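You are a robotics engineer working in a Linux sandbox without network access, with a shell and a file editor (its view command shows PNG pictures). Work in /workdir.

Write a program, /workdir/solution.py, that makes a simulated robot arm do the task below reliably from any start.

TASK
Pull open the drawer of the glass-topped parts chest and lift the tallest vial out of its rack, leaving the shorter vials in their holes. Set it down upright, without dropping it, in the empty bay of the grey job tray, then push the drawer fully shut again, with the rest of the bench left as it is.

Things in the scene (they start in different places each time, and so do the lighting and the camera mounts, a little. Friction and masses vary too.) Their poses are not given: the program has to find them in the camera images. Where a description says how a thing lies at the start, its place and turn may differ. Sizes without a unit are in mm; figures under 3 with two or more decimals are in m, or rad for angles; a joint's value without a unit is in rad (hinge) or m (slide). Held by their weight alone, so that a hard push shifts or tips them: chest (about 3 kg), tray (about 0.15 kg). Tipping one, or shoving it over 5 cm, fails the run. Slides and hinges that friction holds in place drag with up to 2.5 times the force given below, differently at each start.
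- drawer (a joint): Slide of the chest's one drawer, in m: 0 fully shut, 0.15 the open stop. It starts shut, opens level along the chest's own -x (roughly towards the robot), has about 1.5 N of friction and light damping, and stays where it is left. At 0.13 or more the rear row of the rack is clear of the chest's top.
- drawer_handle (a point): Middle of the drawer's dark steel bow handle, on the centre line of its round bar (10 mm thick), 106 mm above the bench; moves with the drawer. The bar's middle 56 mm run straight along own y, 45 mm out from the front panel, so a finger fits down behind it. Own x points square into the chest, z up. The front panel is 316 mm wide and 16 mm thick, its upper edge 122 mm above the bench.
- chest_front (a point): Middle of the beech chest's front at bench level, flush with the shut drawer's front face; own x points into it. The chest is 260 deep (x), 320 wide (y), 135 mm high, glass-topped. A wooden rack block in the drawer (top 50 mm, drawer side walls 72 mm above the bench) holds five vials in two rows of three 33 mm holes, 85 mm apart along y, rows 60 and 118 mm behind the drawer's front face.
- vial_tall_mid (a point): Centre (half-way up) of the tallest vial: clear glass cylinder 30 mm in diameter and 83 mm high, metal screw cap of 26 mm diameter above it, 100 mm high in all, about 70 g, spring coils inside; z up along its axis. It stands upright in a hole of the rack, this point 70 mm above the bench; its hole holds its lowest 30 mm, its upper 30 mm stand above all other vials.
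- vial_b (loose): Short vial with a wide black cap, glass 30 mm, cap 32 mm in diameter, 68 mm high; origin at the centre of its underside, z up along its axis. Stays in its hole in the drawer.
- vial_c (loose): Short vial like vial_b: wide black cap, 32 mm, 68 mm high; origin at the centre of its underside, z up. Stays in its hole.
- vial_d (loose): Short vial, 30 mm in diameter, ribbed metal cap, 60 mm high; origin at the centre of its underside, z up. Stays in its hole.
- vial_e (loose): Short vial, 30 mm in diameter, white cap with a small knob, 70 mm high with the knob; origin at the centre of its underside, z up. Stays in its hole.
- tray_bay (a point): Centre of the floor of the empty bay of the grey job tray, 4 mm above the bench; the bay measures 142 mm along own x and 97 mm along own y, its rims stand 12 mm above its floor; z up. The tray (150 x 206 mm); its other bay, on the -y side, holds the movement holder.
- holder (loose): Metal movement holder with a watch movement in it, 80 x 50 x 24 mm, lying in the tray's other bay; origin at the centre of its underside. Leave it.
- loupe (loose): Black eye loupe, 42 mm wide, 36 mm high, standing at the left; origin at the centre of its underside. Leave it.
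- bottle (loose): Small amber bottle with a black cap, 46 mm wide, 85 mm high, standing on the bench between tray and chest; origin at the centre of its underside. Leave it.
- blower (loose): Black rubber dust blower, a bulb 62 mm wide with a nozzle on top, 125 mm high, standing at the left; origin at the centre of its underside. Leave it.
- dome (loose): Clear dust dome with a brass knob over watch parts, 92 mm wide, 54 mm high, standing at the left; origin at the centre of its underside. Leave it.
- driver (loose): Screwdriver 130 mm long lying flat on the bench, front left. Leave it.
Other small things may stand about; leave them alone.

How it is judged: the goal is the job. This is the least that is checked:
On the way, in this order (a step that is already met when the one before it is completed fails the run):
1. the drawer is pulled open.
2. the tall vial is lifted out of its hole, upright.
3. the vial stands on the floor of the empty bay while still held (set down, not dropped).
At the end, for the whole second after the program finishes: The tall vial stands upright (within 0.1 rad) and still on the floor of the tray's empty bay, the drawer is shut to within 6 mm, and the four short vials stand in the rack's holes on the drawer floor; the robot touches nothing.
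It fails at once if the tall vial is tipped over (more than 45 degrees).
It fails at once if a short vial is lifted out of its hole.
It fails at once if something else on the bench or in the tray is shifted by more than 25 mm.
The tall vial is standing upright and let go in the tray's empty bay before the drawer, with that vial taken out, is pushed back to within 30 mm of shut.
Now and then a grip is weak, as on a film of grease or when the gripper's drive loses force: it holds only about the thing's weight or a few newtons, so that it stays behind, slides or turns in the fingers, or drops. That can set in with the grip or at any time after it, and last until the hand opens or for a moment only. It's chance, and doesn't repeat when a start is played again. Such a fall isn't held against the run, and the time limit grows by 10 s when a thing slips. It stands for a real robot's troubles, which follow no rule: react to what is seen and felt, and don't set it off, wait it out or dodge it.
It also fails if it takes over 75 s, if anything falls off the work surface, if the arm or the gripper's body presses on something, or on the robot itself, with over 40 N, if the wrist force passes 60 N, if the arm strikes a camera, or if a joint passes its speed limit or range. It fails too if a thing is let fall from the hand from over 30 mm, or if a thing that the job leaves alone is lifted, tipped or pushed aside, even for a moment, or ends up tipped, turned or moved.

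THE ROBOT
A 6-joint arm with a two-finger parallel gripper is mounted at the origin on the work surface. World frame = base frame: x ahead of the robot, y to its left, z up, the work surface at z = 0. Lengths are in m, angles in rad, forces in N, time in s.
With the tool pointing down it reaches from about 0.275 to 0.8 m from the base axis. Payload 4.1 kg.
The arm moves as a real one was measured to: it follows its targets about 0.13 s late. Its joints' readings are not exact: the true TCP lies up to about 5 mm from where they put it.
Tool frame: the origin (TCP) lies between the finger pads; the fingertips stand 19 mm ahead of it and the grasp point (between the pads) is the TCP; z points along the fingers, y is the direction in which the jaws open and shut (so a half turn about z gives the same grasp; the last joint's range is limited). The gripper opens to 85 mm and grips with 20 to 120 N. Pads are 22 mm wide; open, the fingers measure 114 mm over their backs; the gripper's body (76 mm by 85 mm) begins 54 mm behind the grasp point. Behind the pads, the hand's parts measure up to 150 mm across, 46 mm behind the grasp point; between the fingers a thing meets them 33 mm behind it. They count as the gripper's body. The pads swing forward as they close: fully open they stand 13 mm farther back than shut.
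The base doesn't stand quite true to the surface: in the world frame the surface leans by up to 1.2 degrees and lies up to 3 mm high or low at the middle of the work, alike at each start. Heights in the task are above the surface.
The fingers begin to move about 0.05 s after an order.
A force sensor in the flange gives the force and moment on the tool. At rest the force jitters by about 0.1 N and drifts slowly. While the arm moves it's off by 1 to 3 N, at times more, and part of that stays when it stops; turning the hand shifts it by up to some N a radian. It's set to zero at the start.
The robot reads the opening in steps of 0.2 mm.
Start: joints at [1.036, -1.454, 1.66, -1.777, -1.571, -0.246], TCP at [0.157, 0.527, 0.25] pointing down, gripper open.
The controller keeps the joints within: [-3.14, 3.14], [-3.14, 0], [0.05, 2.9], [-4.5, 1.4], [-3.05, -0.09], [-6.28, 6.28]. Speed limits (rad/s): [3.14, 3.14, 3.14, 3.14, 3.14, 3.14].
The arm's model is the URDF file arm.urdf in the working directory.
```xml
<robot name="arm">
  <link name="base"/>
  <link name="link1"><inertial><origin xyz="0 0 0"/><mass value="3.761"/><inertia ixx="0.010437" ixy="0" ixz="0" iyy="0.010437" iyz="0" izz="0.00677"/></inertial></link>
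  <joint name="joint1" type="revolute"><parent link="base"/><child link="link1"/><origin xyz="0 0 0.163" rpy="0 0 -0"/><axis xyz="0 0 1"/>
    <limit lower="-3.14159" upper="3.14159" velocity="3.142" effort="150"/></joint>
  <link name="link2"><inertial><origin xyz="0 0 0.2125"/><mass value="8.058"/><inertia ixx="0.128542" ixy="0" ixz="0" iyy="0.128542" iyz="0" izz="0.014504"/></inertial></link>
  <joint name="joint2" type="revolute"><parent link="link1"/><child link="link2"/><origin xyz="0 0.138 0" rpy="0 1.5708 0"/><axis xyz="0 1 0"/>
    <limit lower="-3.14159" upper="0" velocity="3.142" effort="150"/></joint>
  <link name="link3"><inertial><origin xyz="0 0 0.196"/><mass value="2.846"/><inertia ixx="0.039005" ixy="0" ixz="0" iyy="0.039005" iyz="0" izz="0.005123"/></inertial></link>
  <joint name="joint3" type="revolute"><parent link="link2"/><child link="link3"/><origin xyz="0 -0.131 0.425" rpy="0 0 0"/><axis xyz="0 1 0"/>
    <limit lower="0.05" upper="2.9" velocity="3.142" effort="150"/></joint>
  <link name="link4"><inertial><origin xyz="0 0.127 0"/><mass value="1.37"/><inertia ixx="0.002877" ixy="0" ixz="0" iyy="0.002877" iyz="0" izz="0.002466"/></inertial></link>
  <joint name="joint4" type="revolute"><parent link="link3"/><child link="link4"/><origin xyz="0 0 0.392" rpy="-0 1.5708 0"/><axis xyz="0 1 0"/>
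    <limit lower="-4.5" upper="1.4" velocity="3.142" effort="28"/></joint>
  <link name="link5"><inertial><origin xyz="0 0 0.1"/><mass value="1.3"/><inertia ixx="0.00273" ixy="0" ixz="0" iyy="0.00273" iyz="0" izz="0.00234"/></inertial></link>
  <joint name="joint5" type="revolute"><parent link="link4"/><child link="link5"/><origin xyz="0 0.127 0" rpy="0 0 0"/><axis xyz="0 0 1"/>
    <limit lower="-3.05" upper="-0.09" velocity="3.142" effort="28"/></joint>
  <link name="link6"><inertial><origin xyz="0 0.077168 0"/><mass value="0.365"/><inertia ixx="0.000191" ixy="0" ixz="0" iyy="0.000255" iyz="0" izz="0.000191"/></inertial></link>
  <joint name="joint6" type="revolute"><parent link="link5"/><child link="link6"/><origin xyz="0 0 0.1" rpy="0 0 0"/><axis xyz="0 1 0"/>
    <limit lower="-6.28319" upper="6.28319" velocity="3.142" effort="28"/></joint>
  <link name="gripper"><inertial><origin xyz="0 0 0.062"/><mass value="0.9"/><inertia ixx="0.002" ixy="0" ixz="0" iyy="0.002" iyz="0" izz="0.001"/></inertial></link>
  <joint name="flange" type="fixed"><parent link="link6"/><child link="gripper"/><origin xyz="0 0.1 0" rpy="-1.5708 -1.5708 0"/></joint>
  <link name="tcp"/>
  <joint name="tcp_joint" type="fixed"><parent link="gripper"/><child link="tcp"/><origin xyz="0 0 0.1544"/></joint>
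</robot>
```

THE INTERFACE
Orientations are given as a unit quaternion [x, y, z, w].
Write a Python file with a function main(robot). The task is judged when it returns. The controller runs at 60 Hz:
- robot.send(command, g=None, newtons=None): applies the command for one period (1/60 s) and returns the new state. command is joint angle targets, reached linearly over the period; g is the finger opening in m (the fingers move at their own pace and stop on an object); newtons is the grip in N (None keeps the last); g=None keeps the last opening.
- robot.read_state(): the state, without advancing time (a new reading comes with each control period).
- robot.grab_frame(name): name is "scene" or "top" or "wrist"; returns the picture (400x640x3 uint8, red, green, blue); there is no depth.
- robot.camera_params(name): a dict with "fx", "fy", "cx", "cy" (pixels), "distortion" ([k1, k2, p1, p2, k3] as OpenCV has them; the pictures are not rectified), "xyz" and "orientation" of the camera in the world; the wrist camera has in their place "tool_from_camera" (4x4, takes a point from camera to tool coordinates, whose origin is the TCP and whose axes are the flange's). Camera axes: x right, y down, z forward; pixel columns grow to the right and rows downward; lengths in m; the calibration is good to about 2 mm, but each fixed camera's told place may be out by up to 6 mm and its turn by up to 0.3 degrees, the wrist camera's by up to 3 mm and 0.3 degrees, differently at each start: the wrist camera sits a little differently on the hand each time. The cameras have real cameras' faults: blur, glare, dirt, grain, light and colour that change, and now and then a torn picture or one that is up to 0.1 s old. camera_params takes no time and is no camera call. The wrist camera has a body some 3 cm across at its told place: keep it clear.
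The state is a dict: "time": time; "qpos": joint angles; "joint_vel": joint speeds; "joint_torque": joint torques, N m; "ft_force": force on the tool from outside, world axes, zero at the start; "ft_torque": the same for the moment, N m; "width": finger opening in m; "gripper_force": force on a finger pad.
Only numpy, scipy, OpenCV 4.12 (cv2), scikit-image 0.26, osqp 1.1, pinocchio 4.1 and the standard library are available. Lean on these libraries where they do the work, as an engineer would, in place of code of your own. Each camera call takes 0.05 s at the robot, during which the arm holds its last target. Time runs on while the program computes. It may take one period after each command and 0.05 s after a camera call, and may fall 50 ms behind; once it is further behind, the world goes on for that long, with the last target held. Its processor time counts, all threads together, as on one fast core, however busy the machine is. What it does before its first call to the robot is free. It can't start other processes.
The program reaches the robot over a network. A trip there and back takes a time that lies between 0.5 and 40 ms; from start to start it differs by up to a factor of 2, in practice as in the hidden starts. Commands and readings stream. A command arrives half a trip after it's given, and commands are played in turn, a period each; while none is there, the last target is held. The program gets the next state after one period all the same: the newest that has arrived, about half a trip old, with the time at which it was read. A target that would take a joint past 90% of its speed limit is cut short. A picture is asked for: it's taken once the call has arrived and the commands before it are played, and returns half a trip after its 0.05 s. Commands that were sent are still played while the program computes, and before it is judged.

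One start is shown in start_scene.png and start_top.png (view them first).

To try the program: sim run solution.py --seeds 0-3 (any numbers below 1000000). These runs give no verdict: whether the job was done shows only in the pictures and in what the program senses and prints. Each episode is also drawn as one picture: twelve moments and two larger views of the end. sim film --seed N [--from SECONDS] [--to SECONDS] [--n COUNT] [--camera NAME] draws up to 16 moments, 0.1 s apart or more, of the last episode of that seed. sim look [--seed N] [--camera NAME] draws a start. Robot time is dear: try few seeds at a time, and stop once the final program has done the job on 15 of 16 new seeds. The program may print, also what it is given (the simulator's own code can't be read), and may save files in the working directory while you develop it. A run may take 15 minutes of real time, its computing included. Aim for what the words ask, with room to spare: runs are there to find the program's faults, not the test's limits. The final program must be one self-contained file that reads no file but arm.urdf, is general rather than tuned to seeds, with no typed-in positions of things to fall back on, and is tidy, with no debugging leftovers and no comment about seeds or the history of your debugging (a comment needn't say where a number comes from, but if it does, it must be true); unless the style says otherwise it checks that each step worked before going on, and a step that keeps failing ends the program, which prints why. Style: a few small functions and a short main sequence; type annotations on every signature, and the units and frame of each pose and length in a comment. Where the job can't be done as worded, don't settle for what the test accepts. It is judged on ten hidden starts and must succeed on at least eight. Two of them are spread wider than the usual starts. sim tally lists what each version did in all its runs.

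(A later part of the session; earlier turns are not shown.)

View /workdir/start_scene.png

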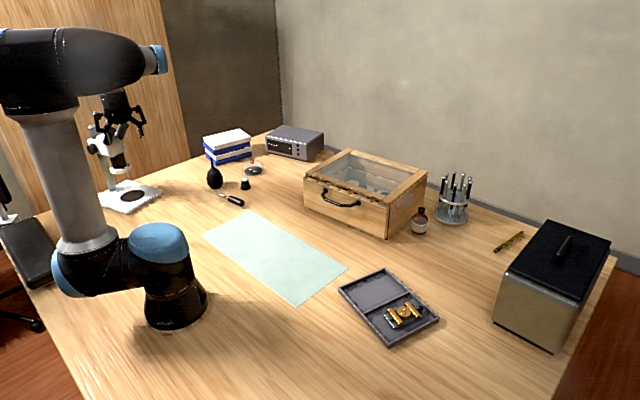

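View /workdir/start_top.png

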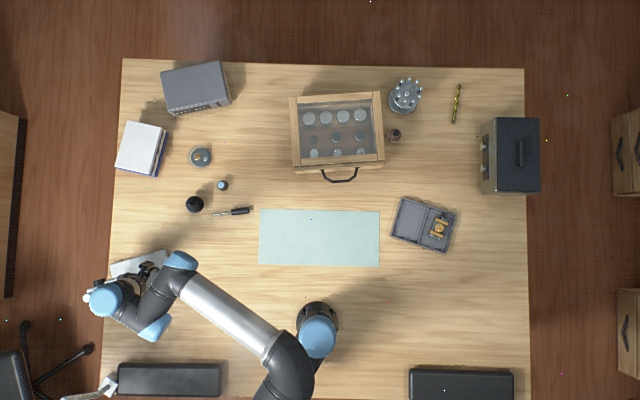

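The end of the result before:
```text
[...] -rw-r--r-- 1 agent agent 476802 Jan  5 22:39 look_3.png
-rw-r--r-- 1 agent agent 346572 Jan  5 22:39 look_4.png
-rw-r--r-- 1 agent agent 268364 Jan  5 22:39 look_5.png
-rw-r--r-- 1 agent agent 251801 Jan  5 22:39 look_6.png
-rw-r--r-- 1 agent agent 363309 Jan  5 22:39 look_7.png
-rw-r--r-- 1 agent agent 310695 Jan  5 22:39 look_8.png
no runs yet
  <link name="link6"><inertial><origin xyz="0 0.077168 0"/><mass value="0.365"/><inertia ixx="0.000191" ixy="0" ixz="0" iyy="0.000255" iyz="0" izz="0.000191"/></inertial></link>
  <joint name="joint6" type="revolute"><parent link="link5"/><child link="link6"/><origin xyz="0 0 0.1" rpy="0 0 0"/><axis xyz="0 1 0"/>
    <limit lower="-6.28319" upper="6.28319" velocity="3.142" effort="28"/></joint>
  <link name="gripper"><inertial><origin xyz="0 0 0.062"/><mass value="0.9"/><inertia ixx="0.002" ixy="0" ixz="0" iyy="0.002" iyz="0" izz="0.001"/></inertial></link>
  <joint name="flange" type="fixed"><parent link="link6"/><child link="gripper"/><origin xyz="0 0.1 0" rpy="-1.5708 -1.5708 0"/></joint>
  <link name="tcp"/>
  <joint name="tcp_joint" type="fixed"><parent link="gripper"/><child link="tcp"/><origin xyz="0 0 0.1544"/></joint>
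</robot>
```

```bash
cd /workdir; python3 -c "
import cv2,numpy as np
I=[cv2.imread(f'pics/look_{i}.png') for i in range(1,9)]
print([i.shape for i in I])
cv2.imwrite('m.png',np.vstack([np.hstack(I[i:i+2]) for i in (0,2,4,6)]))"
```

View /workdir/m.png

```text
[(400, 640, 3), (400, 640, 3), (400, 640, 3), (400, 640, 3), (400, 640, 3), (400, 640, 3), (400, 640, 3), (400, 640, 3)]
```

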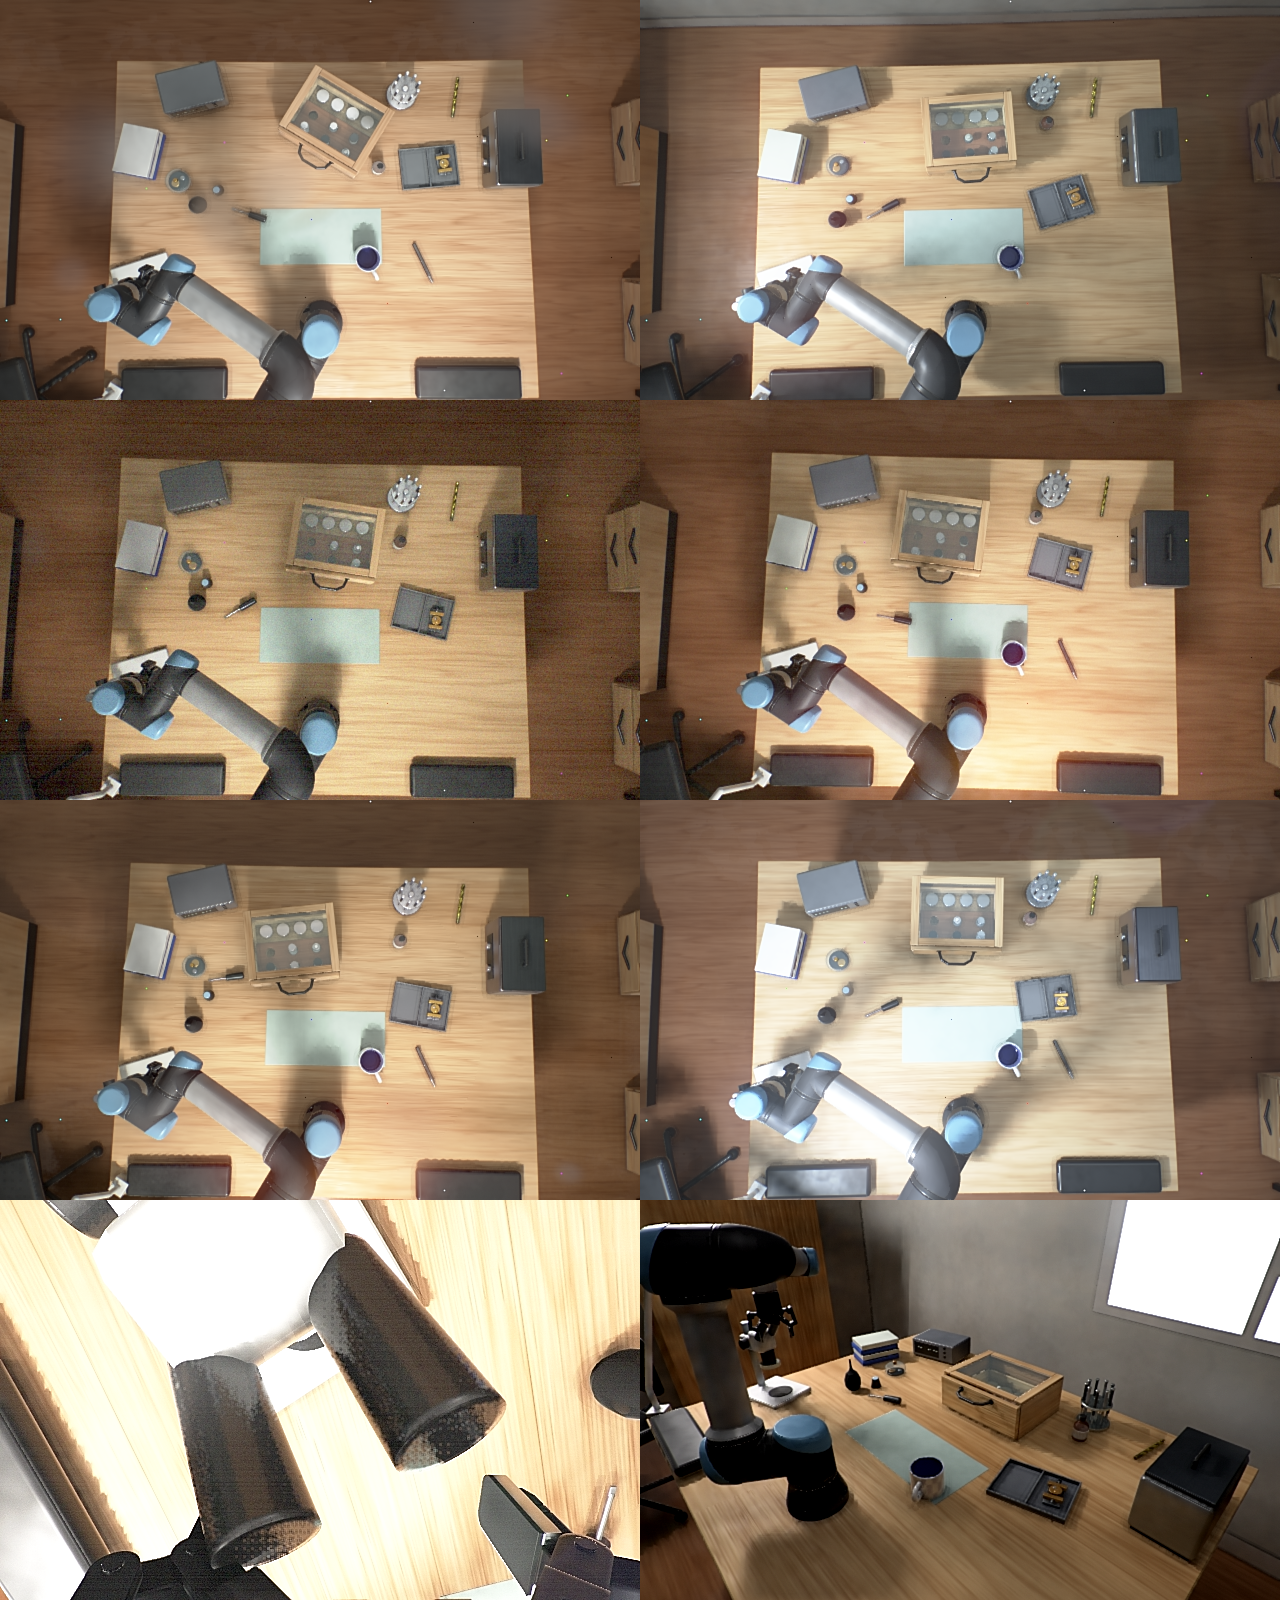

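```bash
cd /workdir; mkdir -p dev data; cat > dev/p0.py <<'E'
import numpy as np, pickle, time, os
def main(robot):
    d={}
    for n in ("scene","top","wrist"):
        print(n, robot.camera_params(n))
        d[n]=(robot.camera_params(n),[robot.grab_frame(n) for _ in range(3)])
    d['s']=robot.read_state(); print(d['s']); print(os.getcwd())
    pickle.dump(d,open(f'/workdir/data/p0_{len(os.listdir("/workdir/data"))}.pkl','wb'))
E
time sim run dev/p0.py --seeds 0-1; ls data
```

```text
seed 0: ran (1.87 s)
  peaks (forces smoothed over 0.04 s; joint_speed as a share of its limit): {'wrist_N': 0.02, 'joint_speed': 0.0}
  printed:
    scene {'fx': 391.81, 'fy': 391.29, 'cx': 319.48, 'cy': 198.18, 'distortion': array([-0.05131,  0.06301, -0.00028,  0.00131, -0.0217 ]), 'xyz': array([-0.25070989, -0.75394733,  0.74960942]), 'orientation': array([ 0.8034883 , -0.3417206 ,  0.18545969, -0.45081957])}
    top {'fx': 479.2, 'fy': 479.2, 'cx': 321.4, 'cy': 170.7, 'distortion': array([ 0.16, -0.22,  0.  ,  0.  ,  0.  ]), 'xyz': array([ 0.37566203, -0.01044966,  1.7671317 ]), 'orientation': array([-0.70364193,  0.70900914, -0.03135884,  0.03479525])}
    wrist {'fx': 390.64, 'fy': 390.09, 'cx': 317.16, 'cy': 199.82, 'distortion': array([-0.05446,  0.06366,  0.00042,  0.00058, -0.02147]), 'tool_from_camera': array([[-2.50538481e-04, -9.53873596e-01, -3.00208427e-01,
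             7.57770585e-02],
           [ 9.99999962e-01, -2.74452992e-04,  3.74905906e-05,
            -1.75585559e-02],
           [-1.18154386e-04, -3.00208406e-01,  9.53873628e-01,
            -1.22760863e-01],
           [ 0.00000000e+00,  0.00000000e+00,  0.00000000e+00,
             1.00000000e+00]])}
    {'time': 0.5583, 'qpos': array([ 1.035876, -1.4535  ,  1.659984, -1.777308, -1.5708  , -0.24612 ]), 'joint_vel': array([ 2.30004570e-03,  9.34926111e-05, -1.07551805e-03,  6.83452162e-04,
           -3.53704610e-04,  9.75015859e-05]), 'joint_torque': array([-1.33902868e-01, -2.82027545e+01, -2.26591700e+01, -2.50050536e+00,
           -8.60687532e-03, -6.45126560e-03]), 'ft_force': array([-0.29674973, -0.05816212,  0.05957487]), 'ft_torque': array([0.00146162, 0.00520043, 0.00210858]), 'gripper_force': 0.0, 'width': 0.0854}
    /workdir
seed 1: ran (1.85 s)
  peaks (forces smoothed over 0.04 s; joint_speed as a share of its limit): {'wrist_N': 0.02, 'joint_speed': 0.0}
  printed:
    scene {'fx': 391.81, 'fy': 391.29, 'cx': 319.48, 'cy': 198.18, 'distortion': array([-0.05131,  0.06301, -0.00028,  0.00131, -0.0217 ]), 'xyz': array([-0.2480796 , -0.77512929,  0.71109493]), 'orientation': array([ 0.80105031, -0.32473831,  0.18736716, -0.46664437])}
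    top {'fx': 479.2, 'fy': 479.2, 'cx': 321.4, 'cy': 170.7, 'distortion': array([ 0.16, -0.22,  0.  ,  0.  ,  0.  ]), 'xyz': array([ 3.58245665e-01, -4.49901807e-06,  1.78832856e+00]), 'orientation': array([-0.6988958 ,  0.71347059, -0.03198993,  0.03848412])}
    wrist {'fx': 390.64, 'fy': 390.09, 'cx': 317.16, 'cy': 199.82, 'distortion': array([-0.05446,  0.06366,  0.00042,  0.00058, -0.02147]), 'tool_from_camera': array([[-2.50538481e-04, -9.53873596e-01, -3.00208427e-01,
             7.57773098e-02],
           [ 9.99999962e-01, -2.74452992e-04,  3.74905906e-05,
            -1.75612714e-02],
           [-1.18154386e-04, -3.00208406e-01,  9.53873628e-01,
            -1.22760377e-01],
           [ 0.00000000e+00,  0.00000000e+00,  0.00000000e+00,
             1.00000000e+00]])}
    {'time': 0.55, 'qpos': array([ 1.035912, -1.453476,  1.66002 , -1.777284, -1.5708  , -0.24606 ]), 'joint_vel': array([ 1.53077184e-03,  1.13697901e-03, -3.07601876e-04,  4.34039365e-04,
           -9.78471477e-04, -8.01575881e-05]), 'joint_torque': array([-1.37718650e-01, -2.82023931e+01, -2.26617744e+01, -2.50288296e+00,
           -1.81113223e-02, -1.08771537e-03]), 'ft_force': array([-0.0277473 , -0.00040127,  0.31473214]), 'ft_torque': array([0.00094438, 0.00628342, 0.00080561]), 'gripper_force': 0.0, 'width': 0.0854}
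    /workdir
2 run
p0_0.pkl
p0_1.pkl

real	0m4.504s
user	0m0.022s
sys	0m0.004s
```

```bash
cd /workdir; mkdir -p tops; for s in $(seq 0 47); do p=$(sim look --seed $s --camera top | awk '{print $2}'); cp $p tops/$s.png; done
cat > dev/r.py <<'E'
import numpy as np,cv2,pickle
from scipy.spatial.transform import Rotation as R
d=pickle.load(open('data/p0_0.pkl','rb')); P=d['top'][0]
def rect(img,P,z,x0,x1,y0,y1,s):
    X,Y=np.meshgrid(np.arange(x1,x0,-s),np.arange(y1,y0,-s),indexing='ij')
    p=(np.stack([X,Y,X*0+z],-1).reshape(-1,3)-P['xyz'])@R.from_quat(P['orientation']).as_matrix()
    K=np.array([[P['fx'],0,P['cx']],[0,P['fy'],P['cy']],[0,0,1]])
    uv=cv2.projectPoints(p,np.zeros(3),np.zeros(3),K,P['distortion'])[0].reshape(*X.shape,2).astype('f')
    return cv2.remap(img,uv,None,cv2.INTER_CUBIC)
I=[rect(cv2.imread(f'tops/{s}.png'),P,0.05,0.1,1.0,-.65,.4,.004) for s in range(48)]
cv2.imwrite('m.png',np.vstack([np.hstack(I[i:i+6]) for i in range(0,48,6)]))
E
python3 dev/r.py
```

View /workdir/m.png

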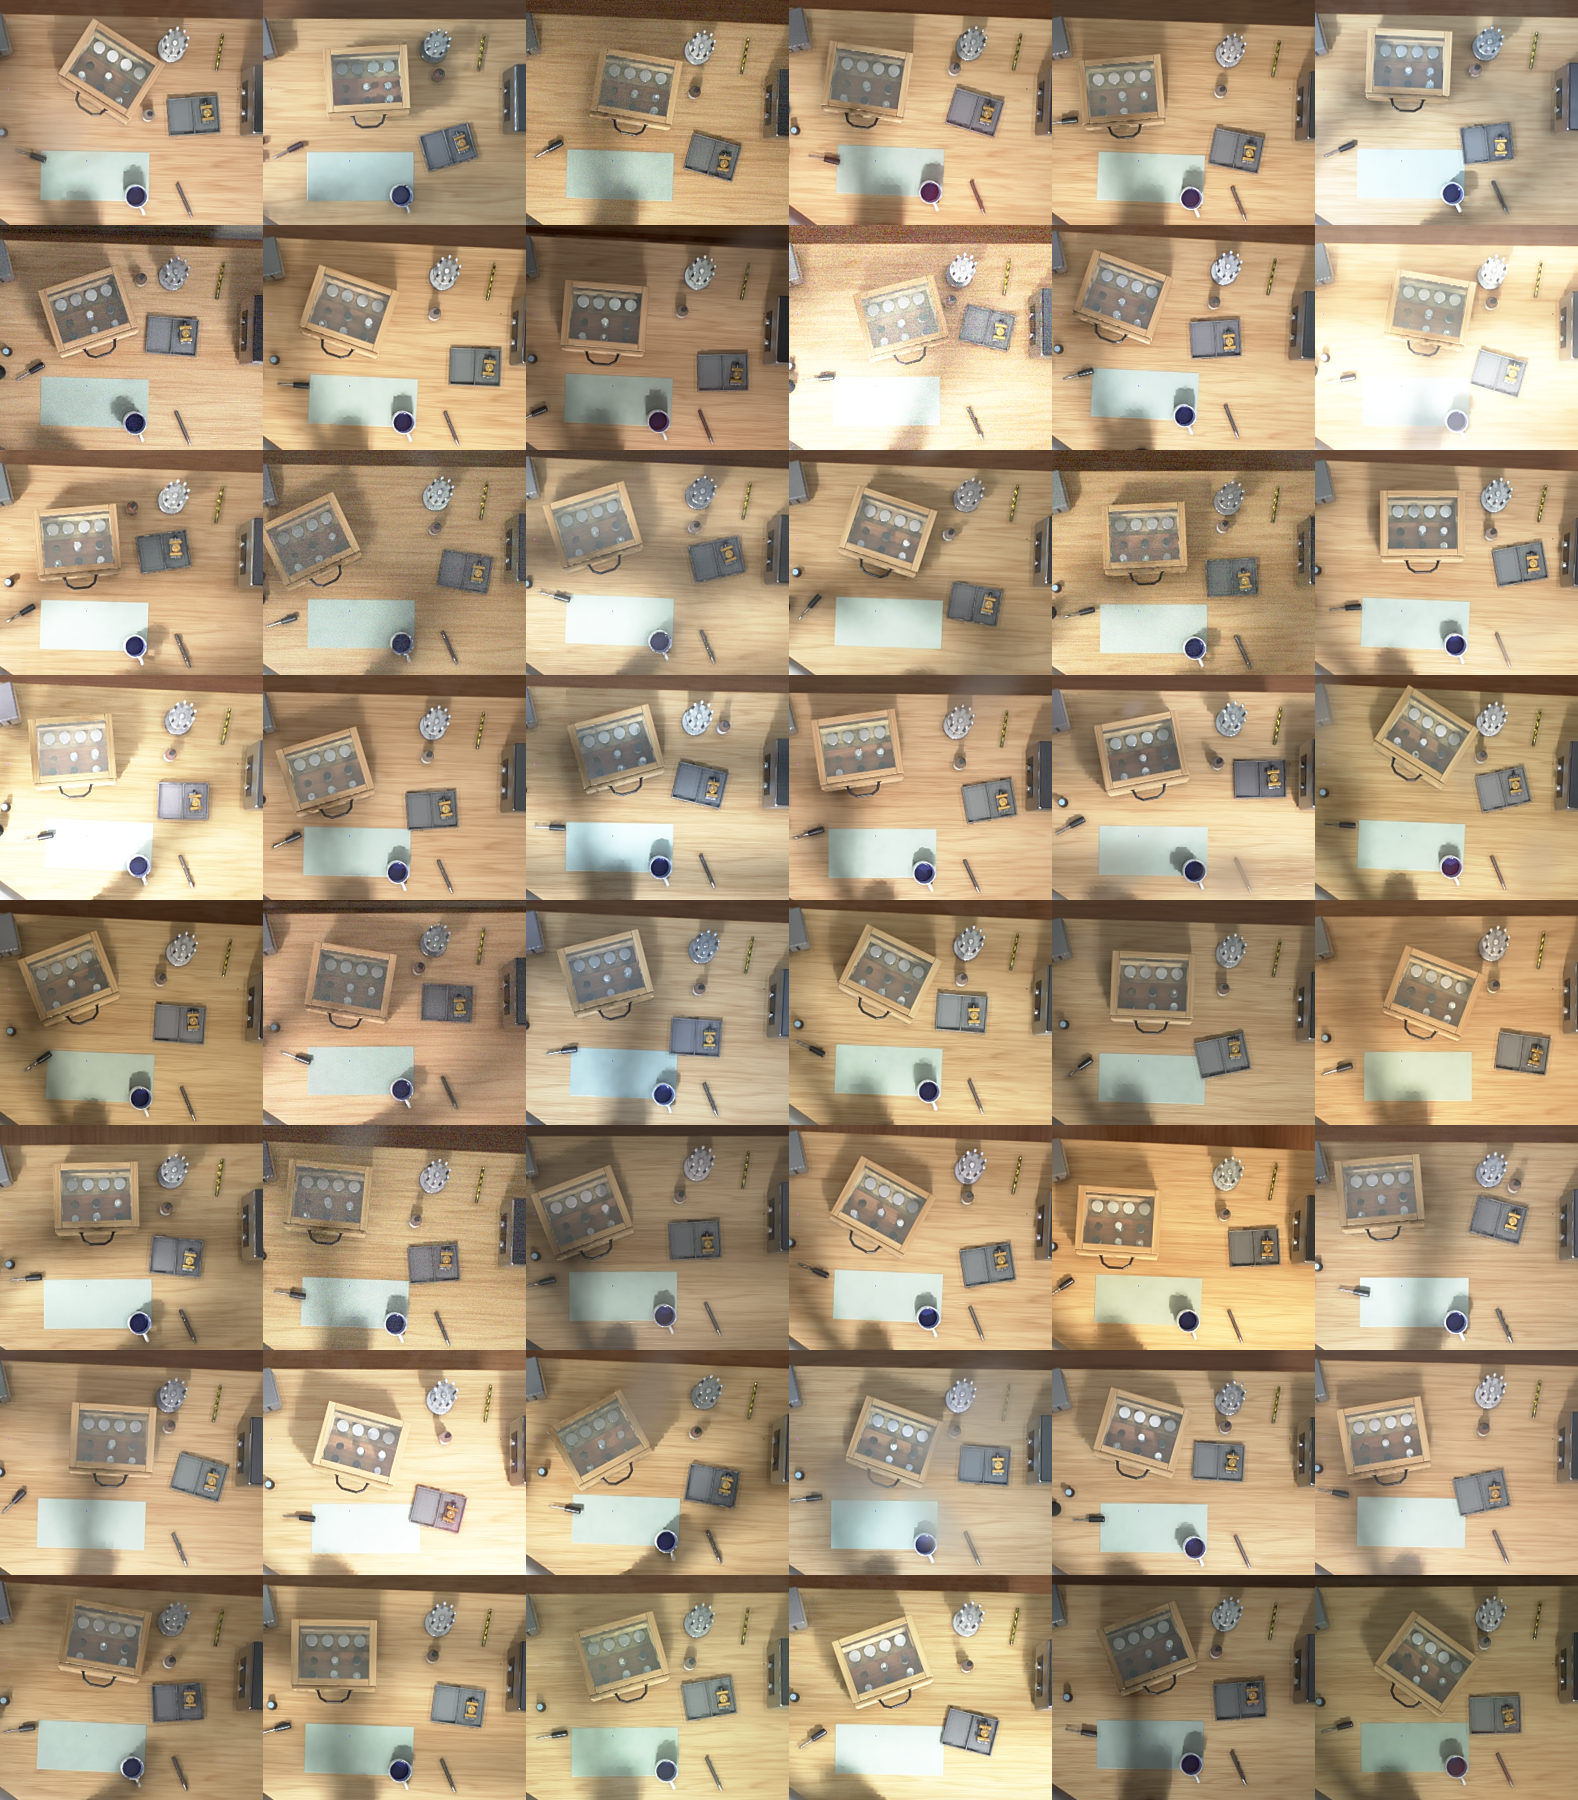

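```bash
cd /workdir; cat > dev/base.py <<'E'
import numpy as np, cv2, pickle, os, pinocchio as pin
from scipy.spatial.transform import Rotation as R
M=pin.buildModelFromUrdf('arm.urdf'); D=M.createData(); F=M.getFrameId('tcp')
def fk(q):
    pin.framesForwardKinematics(M,D,q); return D.oMf[F].homogeneous.copy()
def ik(T,q):
    q=q.copy()
    for _ in range(30):
        e=pin.log6(pin.SE3(np.linalg.inv(fk(q))@T)).vector
        if np.linalg.norm(e)<1e-6: break
        q+=np.linalg.solve(pin.computeFrameJacobian(M,D,q,F),e)*min(1,.3/np.linalg.norm(e))
    return q
def down(p,a):
    T=np.eye(4);c,s=np.cos(a),np.sin(a);T[:3,:3]=[[c,s,0],[s,-c,0],[0,0,-1]];T[:3,3]=p;return T
class Arm:
    def __init__(s,r):
        s.r=r;s.s=r.read_state();s.q=s.s['qpos'].copy();T=fk(s.q);s.p=T[:3,3];s.a=np.arctan2(T[1,0],T[0,0]);s.shots=[]
    def move(s,p,a,t,g=None):
        p0,a0=s.p.copy(),s.a;n=int(t*60)
        for i in range(1,n+1):
            u=i/n;u=u**3*(10-15*u+6*u*u);s.p=p0+(np.array(p)-p0)*u;s.a=a0+(a-a0)*u
            s.q=ik(down(s.p,s.a),s.q);s.s=s.r.send(s.q,g)
    def shot(s,n='wrist'):
        s.move(s.p,s.a,.4);im=s.r.grab_frame(n);s.shots.append((n,im,s.r.camera_params(n),fk(s.r.read_state()['qpos'])))
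E
cat dev/base.py > dev/p1.py; cat >> dev/p1.py <<'E'
def main(robot):
    A=Arm(robot);print(A.p,A.a);A.shot('top');A.shot('scene')
    A.move(A.p+[0,0,.12],A.a,.8);A.shot()
    A.move([.5,0,.33],0,2);A.shot()
    A.move([.52,0,.22],0,1);A.shot()
    A.move([.55,0,.25],np.pi/2,1.5);A.shot()
    A.move([.55,0,.25],np.pi,1.5,.03);A.shot();A.shot('scene')
    A.move([.42,-.36,.25],np.pi/2,2);A.shot()
    A.move([.42,-.36,.15],0,1.5,0);A.shot()
    pickle.dump(A.shots,open(f'/workdir/data/p1_{len(os.listdir("/workdir/data"))}.pkl','wb'))
E
sim run dev/p1.py --seeds 1; python3 -c "
import cv2,numpy as np,pickle
I=[s[1][...,::-1] for s in pickle.load(open('data/p1_2.pkl','rb'))][2:]
cv2.imwrite('m.png',np.vstack([np.hstack(I[i:i+2]) for i in (0,2,4,6)]))"
```

View /workdir/m.png

```text
seed 1: ran (16.23 s)
  peaks (forces smoothed over 0.04 s; joint_speed as a share of its limit): {'wrist_N': 1.19, 'joint_speed': 0.61}
  printed:
    [0.15662353 0.52721369 0.25029553] 1.2819876731966915
seed 1 drawn, picture: /workdir/pics/film_3_1.png
1 run
```

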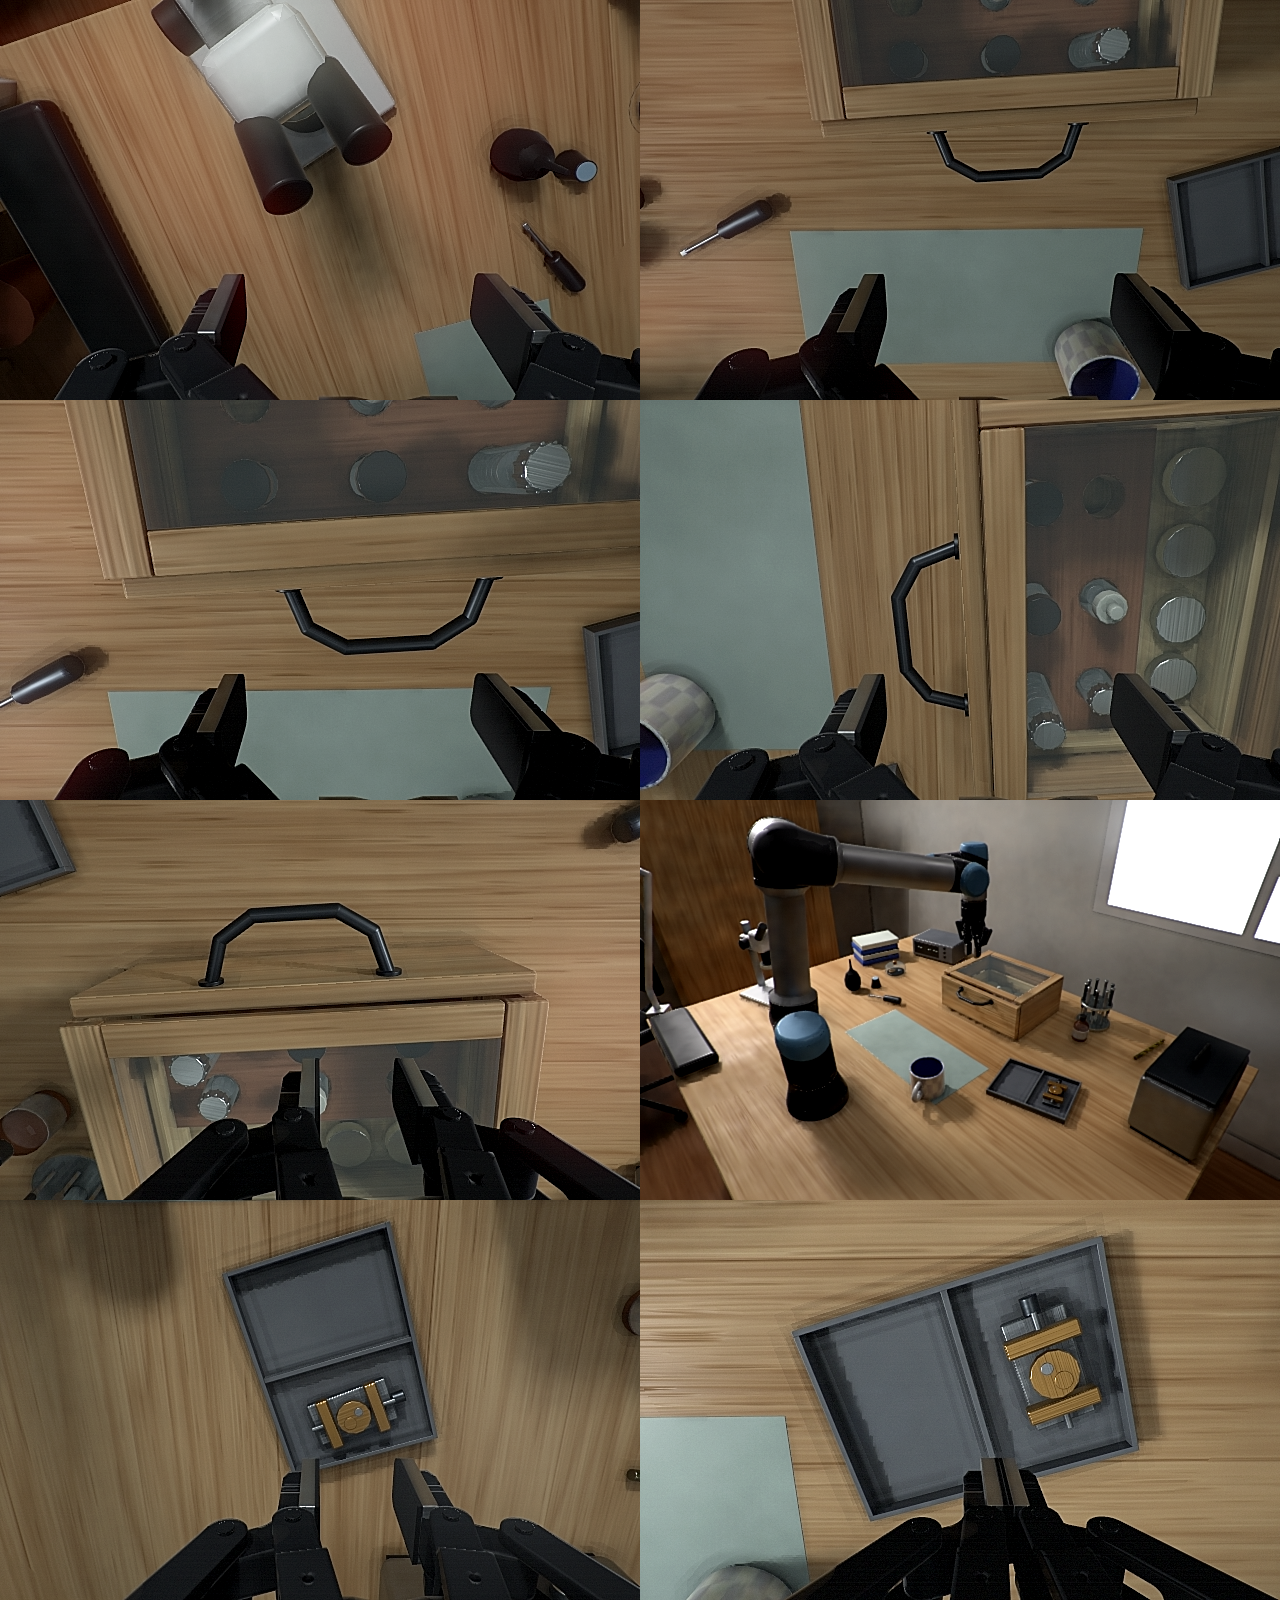

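```bash
cd /workdir; cat > dev/r2.py <<'E'
import numpy as np,cv2,pickle
from scipy.spatial.transform import Rotation as R
S=pickle.load(open('data/p1_2.pkl','rb'))
def rect(sh,o,a,z,x0,x1,y0,y1,s):
    n,img,P,T=sh
    if n=='wrist': C=T@P['tool_from_camera']
    else: C=np.eye(4);C[:3,:3]=R.from_quat(P['orientation']).as_matrix();C[:3,3]=P['xyz']
    X,Y=np.meshgrid(np.arange(x1,x0,-s),np.arange(y1,y0,-s),indexing='ij')
    w=np.stack([X,Y,X*0+z],-1).reshape(-1,3)@R.from_euler('z',a).as_matrix().T+[*o,0]
    p=(w-C[:3,3])@C[:3,:3]
    K=np.array([[P['fx'],0,P['cx']],[0,P['fy'],P['cy']],[0,0,1]])
    uv=cv2.projectPoints(p,np.zeros(3),np.zeros(3),K,P['distortion'])[0].reshape(*X.shape,2).astype('f')
    im=cv2.remap(img,uv,None,cv2.INTER_CUBIC)[...,::-1].copy()
    im=(255*(im/255)**.7).astype('u1')
    for x in np.arange(-.2,.3,.02):
        for y in np.arange(-.2,.21,.02):
            cv2.circle(im,(round((y1-y)/s),round((x1-x)/s)),3 if abs(x)+abs(y)<1e-6 else 1,(0,255,0),-1)
    return im
if __name__=='__main__':
    o=(.562,-.017);a=.055
    I=[rect(S[i],o,a,z,-.07,.29,-.18,.18,.0006) for z in(.106,.135) for i in (4,5,6)]+[rect(S[0],o,a,.135,-.07,.29,-.18,.18,.0006)]+[rect(S[i],(.45,-.36),.27,.016,-.18,.18,-.18,.18,.0006) for i in (8,9)]
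    I=[i[:600,:600] for i in I]
    cv2.imwrite('m.png',np.vstack([np.hstack(I[i:i+3]) for i in (0,3,6)]))
E
python3 dev/r2.py
```

View /workdir/m.png

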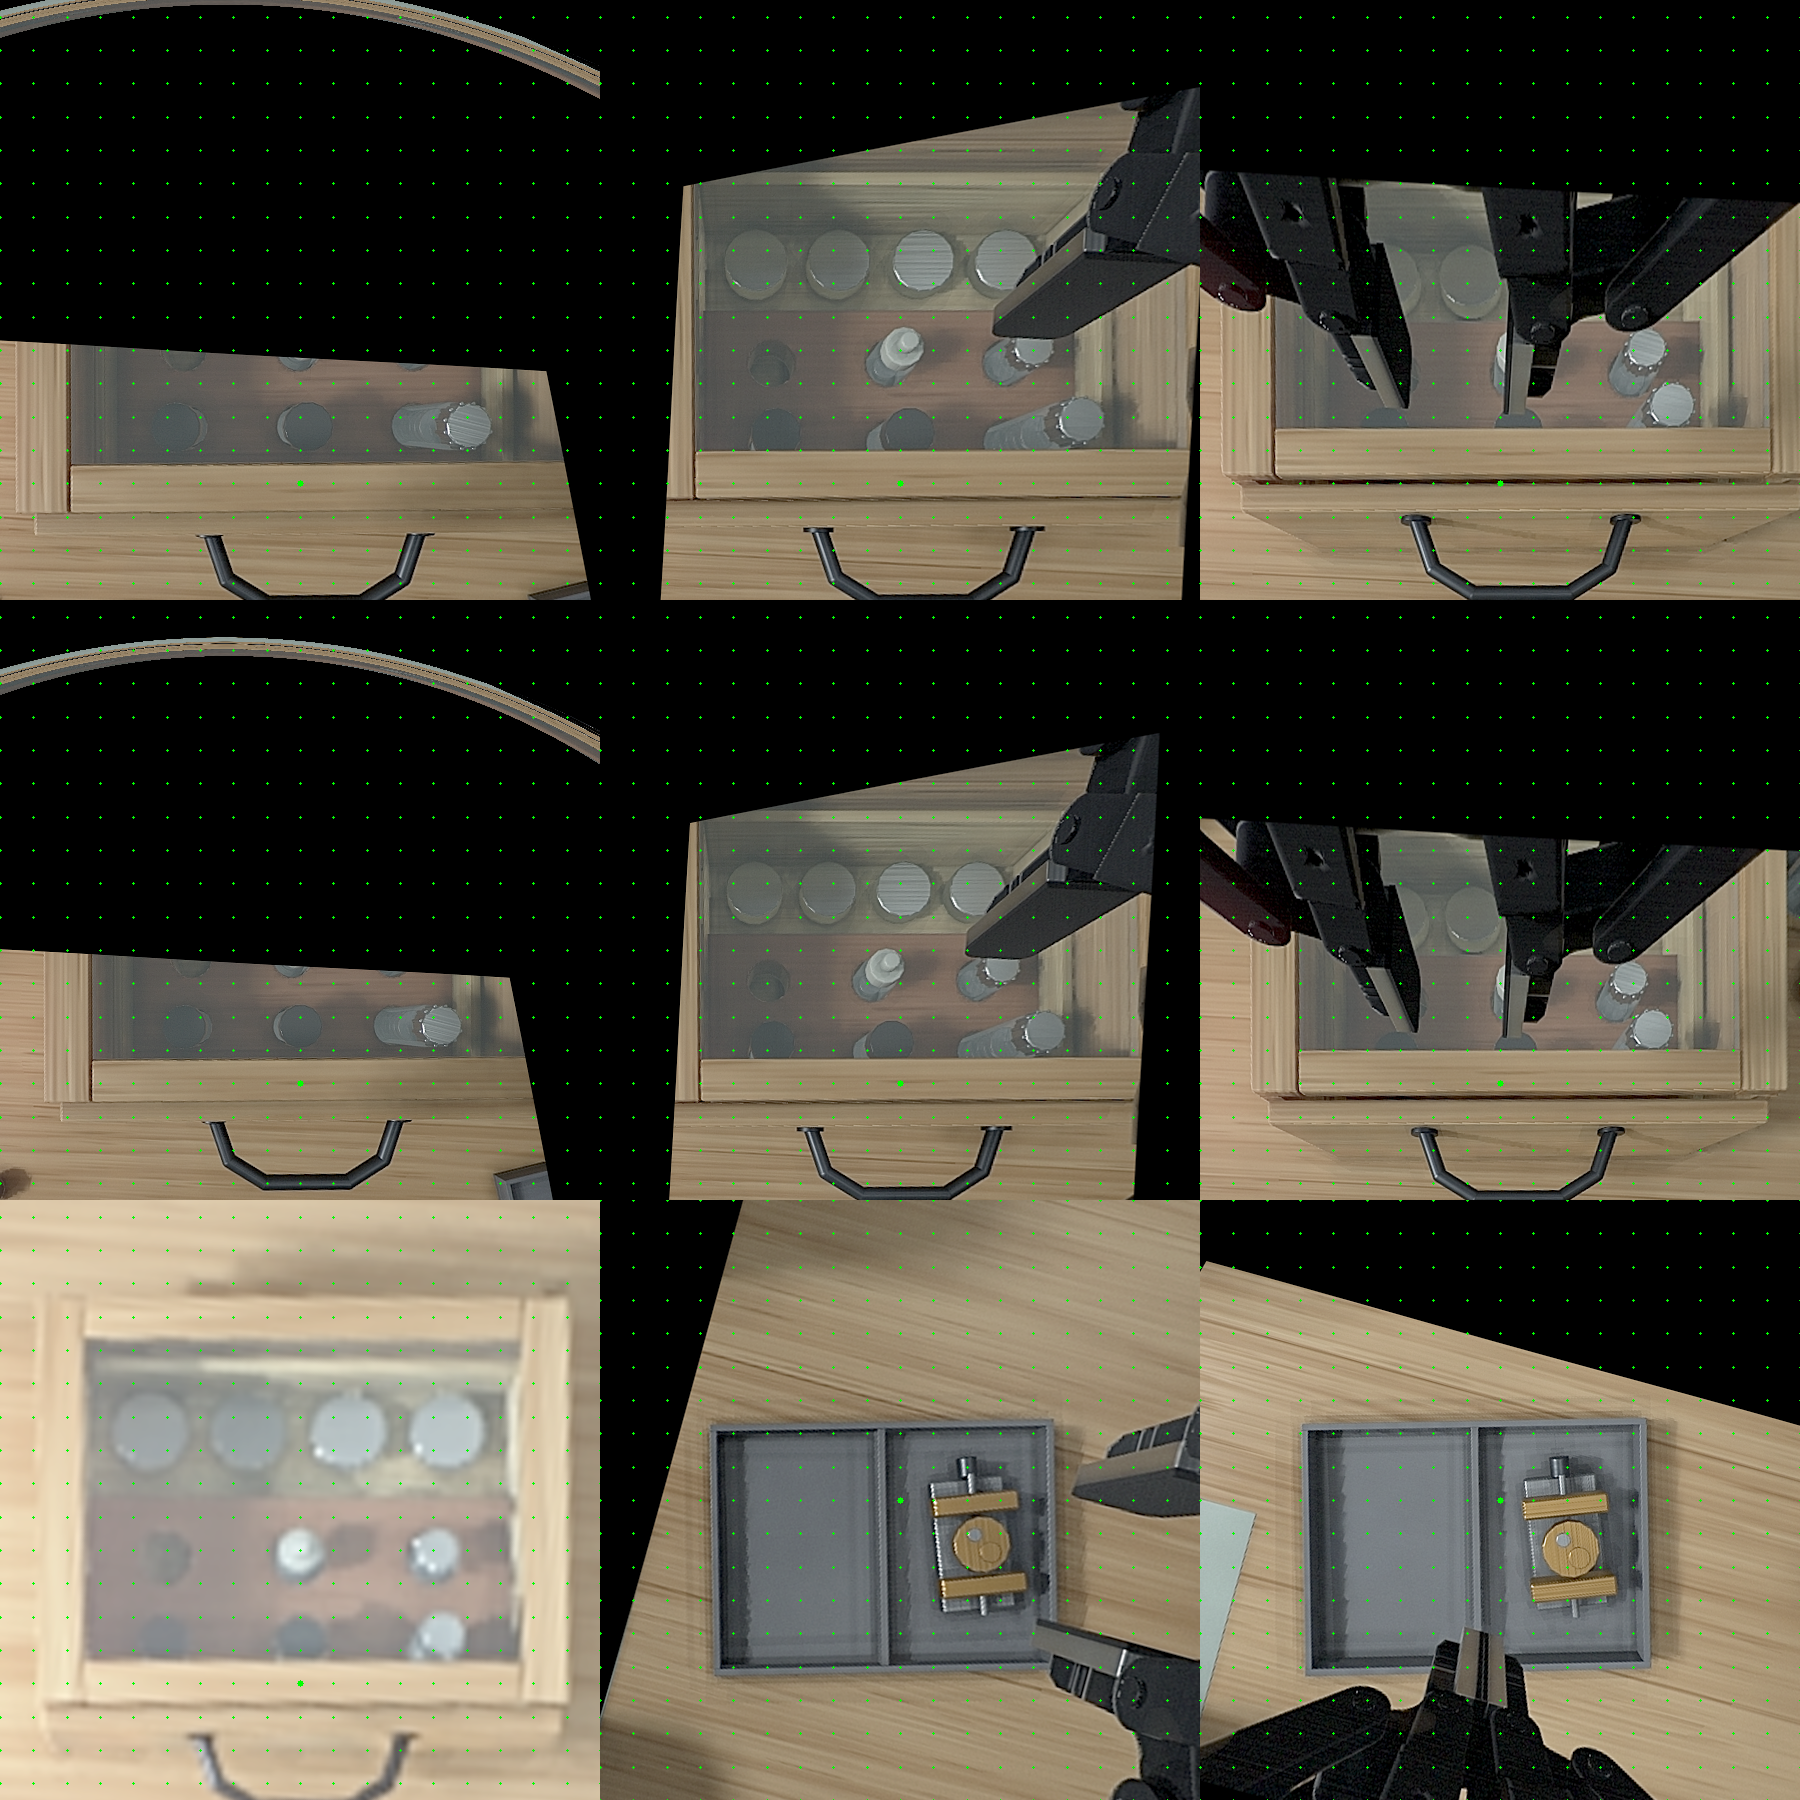

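```bash
cd /workdir; cat > dev/head.py <<'E'
"""Move the tallest vial from the chest's drawer to the job tray, then shut the drawer.

Units are m, rad, s and N throughout. A pose is a 4x4 matrix, world from object.
Chest frame: origin at the middle of its front at bench level, x into the chest, z up.
Drawer frame: the chest frame carried along by the drawer.
Tray frame: origin at the middle of its underside, y along its length, z up.
"""
from dataclasses import dataclass, replace
from typing import Any, Callable

import cv2
import numpy as np
import pinocchio as pin
from scipy.ndimage import map_coordinates
from scipy.optimize import least_squares
from scipy.spatial.transform import Rotation

Array = np.ndarray
cv2.setNumThreads(1)
UP = np.array([0.0, 0.0, 1.0])

class Failure(Exception):
    """A step that cannot be completed; the message says why."""


def make_pose(xyz: Array, yaw: float = 0.0, lean: Array = np.zeros(2)) -> Array:
    pose = np.eye(4)
    pose[:3, :3] = Rotation.from_euler("xyz", [*lean, yaw]).as_matrix()
    pose[:3, 3] = xyz
    return pose

def apply(pose: Array, points: Any) -> Array:
    return np.asarray(points) @ pose[:3, :3].T + pose[:3, 3]

def yaw_of(pose: Array) -> float:
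    return float(np.arctan2(pose[1, 0], pose[0, 0]))

def outline(corners: list, z: float, outset: float = 0.0, step: float = 0.004) -> Array:
    edges = []
    path = np.array([(x, y, z) for x, y in corners])
    for a, b in zip(path, path[1:]):
        length = np.linalg.norm(b - a)
        normal = np.cross(b - a, UP) / length
        edges += [(p + outset * normal, normal) for p in np.linspace(a, b, int(length / step))[1:-1]]
    return np.array(edges)

def rectangle(x0, x1, half, z):
    return outline([(x0, -half), (x1, -half), (x1, half), (x0, half), (x0, -half)], z)

BOW = [(-0.002, 0.062), (-0.030, 0.053), (-0.045, 0.028), (-0.045, -0.028), (-0.030, -0.053), (-0.002, -0.062)]
HANDLE_EDGES = np.vstack([outline(bow, 0.106, 0.005, 0.003) for bow in (BOW, BOW[::-1])])
WINDOW_EDGES = rectangle(0.043, 0.234, 0.133, 0.135)
CHEST_EDGES = np.vstack([HANDLE_EDGES, WINDOW_EDGES])
TRAY_EDGES = rectangle(-0.075, 0.075, 0.103, 0.016)

@dataclass
class View:
    rgb: Array
    matrix: Array
    distortion: Array
    pose: Array

    def project(self, points: Array) -> Array:
        local = apply(np.linalg.inv(self.pose), points)
        x, y = np.moveaxis(np.clip(local[..., :2] / local[..., 2:], -1, 1), -1, 0)
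        k1, k2, p1, p2, k3 = self.distortion
        r2 = x * x + y * y
        radial = 1 + r2 * (k1 + r2 * (k2 + r2 * k3))
        bent = np.stack([x * radial + 2 * p1 * x * y + p2 * (r2 + 2 * x * x), y * radial + 2 * p2 * x * y + p1 * (r2 + 2 * y * y)], -1)
        return bent * np.diag(self.matrix)[:2] + self.matrix[:2, 2]

    def sample(self, points: Array, channel: int = 0) -> Array:
        pixels = np.moveaxis(self.project(points), -1, 0)[::-1]
        return np.log(30 + map_coordinates(self.rgb[..., channel], pixels, order=1, cval=np.nan))

def make_view(frames, params, tcp):
    rgb = np.mean(frames, axis=0, dtype=np.float32)
    matrix = np.array([[params["fx"], 0, params["cx"]], [0, params["fy"], params["cy"]], [0, 0, 1]])
    if "tool_from_camera" in params:
        return View(rgb[:255], matrix, params["distortion"], tcp @ params["tool_from_camera"])
    pose = make_pose(params["xyz"])
    pose[:3, :3] = Rotation.from_quat(params["orientation"]).as_matrix()
    return View(rgb, matrix, params["distortion"], pose)

def search(view, edges, centre, reach, cell, yaws):
    margin = int(np.linalg.norm(edges[:, 0, :2] - edges[:, 0, :2].mean(0), axis=1).max() / cell) + 2
    middle = edges[:, 0].mean(0)
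    ticks = cell * np.arange(-int(reach / cell) - margin, int(reach / cell) + margin + 1)
    grid = np.stack(np.meshgrid(centre[0] + ticks, centre[1] + ticks, middle[2], indexing="ij"), -1)[:, :, 0]
    slope = np.nan_to_num(np.stack(np.gradient(cv2.GaussianBlur(view.sample(grid), (0, 0), 1.0)), -1))
    slope = (slope / np.sqrt((slope ** 2).sum(-1, keepdims=True) + 0.03 ** 2)).astype(np.float32)
    best = (-1.0, np.eye(4))
    for yaw in yaws:
        turn = make_pose(np.zeros(3), yaw)
        cells = np.rint(apply(turn, edges[:, 0] - middle)[:, :2] / cell).astype(int) + margin
        template = np.zeros((2 * margin + 1, 2 * margin + 1, 2), np.float32)
        np.add.at(template, tuple(cells.T), apply(turn, edges[:, 1])[:, :2] / len(edges))
        _, score, _, (column, row) = cv2.minMaxLoc(cv2.matchTemplate(slope, template, cv2.TM_CCORR))
        if score > best[0]:
            best = (score, make_pose(grid[row + margin, column + margin] - apply(turn, middle), yaw))
    return best
E
cat > dev/t1.py <<'E'
exec(open('dev/head.py').read())
import pickle,time
P=pickle.load(open('data/p0_0.pkl','rb'))['top'][0];I=[]
for s in range(48):
    im=cv2.imread(f'tops/{s}.png');v=make_view([im[...,::-1]],P,None);t=time.process_time();o=[]
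    for E,y in((CHEST_EDGES,np.radians(np.arange(-75,76,3))),(TRAY_EDGES,np.radians(np.arange(-90,90,3)))):
        sc,T=search(v,E,(.5,0),.65,.005,y);o+=[sc,*T[:2,3],np.degrees(yaw_of(T))]
        for u in v.project(apply(T,E[:,0])):im[int(np.clip(round(u[1]),0,399)),int(round(u[0]))]=(0,0,255)
    print(s,np.round(o,2),round(time.process_time()-t,2));I.append(im[40:300,150:550])
cv2.imwrite('m.png',cv2.resize(np.vstack([np.hstack(I[i:i+6]) for i in range(0,48,6)]),None,fx=.8,fy=.8,interpolation=cv2.INTER_AREA))
E
python3 dev/t1.py
```

```text
0 [ 8.4e-01  6.0e-01  3.0e-02 -3.3e+01  8.6e-01  5.5e-01 -3.8e-01  0.0e+00] 0.5
1 [ 0.94  0.54 -0.02  3.    0.94  0.42 -0.34 15.  ] 0.5
2 [  0.9    0.51  -0.02  -9.     0.92   0.38  -0.35 -15.  ] 0.5
3 [  0.91   0.54   0.1   -9.     0.89   0.56  -0.35 -18.  ] 0.49
4 [  0.84   0.5    0.11   6.     0.9    0.4   -0.34 -12.  ] 0.55
5 [ 0.92  0.6   0.03 -3.    0.95  0.43 -0.29  6.  ] 0.58
6 [ 0.86  0.53  0.   18.    0.9   0.56 -0.29 -3.  ] 0.57
7 [  0.84   0.52   0.1  -18.     0.94   0.44  -0.46   0.  ] 0.57
8 [ 0.91  0.49  0.09 -3.    0.91  0.42 -0.39  0.  ] 0.58
9 [  0.79   0.49  -0.08  15.     0.91   0.6   -0.4  -12.  ] 0.57
10 [  0.86   0.58   0.16 -21.     0.89   0.56  -0.26   3.  ] 0.54
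11 [  0.86   0.52  -0.03  -9.     0.79   0.41  -0.34 -18.  ] 0.53
12 [ 0.8   0.5   0.08  6.    0.95  0.6  -0.26  9.  ] 0.54
13 [ 0.88  0.51  0.14 27.    0.94  0.52 -0.42 -9.  ] 0.58
14 [ 0.82  0.56  0.09 18.    0.92  0.57 -0.37 12.  ] 0.6
15 [  0.9    0.54   0.05 -18.     0.93   0.38  -0.34 -12.  ] 0.6
16 [ 0.87  0.51  0.03  3.    0.93  0.5  -0.32  3.  ] 0.59
17 [ 0.93  0.56 -0.03  0.    0.88  0.55 -0.42  9.  ] 0.57
18 [ 0.69  0.56  0.1   3.    0.82  0.5  -0.34  0.  ] 0.57
19 [ 0.79  0.48  0.11 18.    0.94  0.46 -0.28  3.  ] 0.59
20 [  0.85   0.57   0.    15.     0.89   0.57  -0.3  -15.  ] 0.57
21 [ 0.81  0.56  0.1   9.    0.92  0.5  -0.4   9.  ] 0.57
22 [ 0.81  0.55  0.02  9.    0.92  0.6  -0.44  0.  ] 0.57
23 [ 8.6e-01  6.3e-01  3.0e-02 -3.3e+01  9.1e-01  5.5e-01 -3.6e-01  1.2e+01] 0.57
24 [ 0.87  0.56  0.07 21.    0.88  0.51 -0.32 -6.  ] 0.58
25 [ 0.95  0.53  0.07 -9.    0.96  0.6  -0.34 -3.  ] 0.6
26 [ 0.91  0.57  0.05 15.    0.93  0.46 -0.28 -3.  ] 0.59
27 [  0.91   0.58   0.06 -27.     0.8    0.56  -0.3   -3.  ] 0.59
28 [ 0.9   0.52  0.   -3.    0.87  0.38 -0.29 12.  ] 0.59
29 [ 8.2e-01  5.0e-01 -2.0e-02 -2.1e+01  8.5e-01  4.0e-01 -4.4e-01 -9.0e+00] 0.59
30 [ 0.86  0.57  0.01  3.    0.89  0.48 -0.31 -6.  ] 0.59
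31 [ 0.86  0.57  0.14 -6.    0.92  0.45 -0.29  3.  ] 0.61
32 [ 0.8   0.52  0.12 21.    0.88  0.55 -0.28  3.  ] 0.6
33 [  0.72   0.55   0.09 -30.     0.91   0.44  -0.4    6.  ] 0.58
34 [ 0.89  0.48  0.13 -3.    0.93  0.52 -0.42  3.  ] 0.54
35 [  0.79   0.59   0.12   6.     0.85   0.63  -0.34 -15.  ] 0.55
36 [  0.9    0.5   -0.04  -3.     0.91   0.5   -0.4  -15.  ] 0.57
37 [  0.86   0.48   0.04 -15.     0.78   0.36  -0.3  -15.  ] 0.59
38 [ 0.85  0.52  0.04 30.    0.94  0.46 -0.35 -9.  ] 0.59
39 [ 8.2e-01  5.0e-01  2.0e-02 -2.1e+01  8.9e-01  5.5e-01 -3.8e-01 -6.0e+00] 0.59
40 [  0.87   0.54   0.07 -18.     0.9    0.56  -0.27  -6.  ] 0.6
41 [ 0.78  0.51  0.1   9.    0.92  0.44 -0.27 12.  ] 0.59
42 [ 0.81  0.6   0.   -9.    0.92  0.5  -0.32  0.  ] 0.59
43 [ 0.8   0.54  0.12  0.    0.86  0.48 -0.38 -9.  ] 0.58
44 [ 0.86  0.54 -0.02 18.    0.9   0.52 -0.34  9.  ] 0.56
45 [ 7.8e-01  5.2e-01 -2.0e-02  2.1e+01  7.8e-01  3.8e-01 -3.2e-01 -1.5e+01] 0.57
46 [ 0.86  0.58 -0.03 21.    0.86  0.5  -0.36  3.  ] 0.56
47 [ 8.0e-01  5.3e-01  3.0e-02 -3.6e+01  8.4e-01  4.4e-01 -3.2e-01  0.0e+00] 0.57
```

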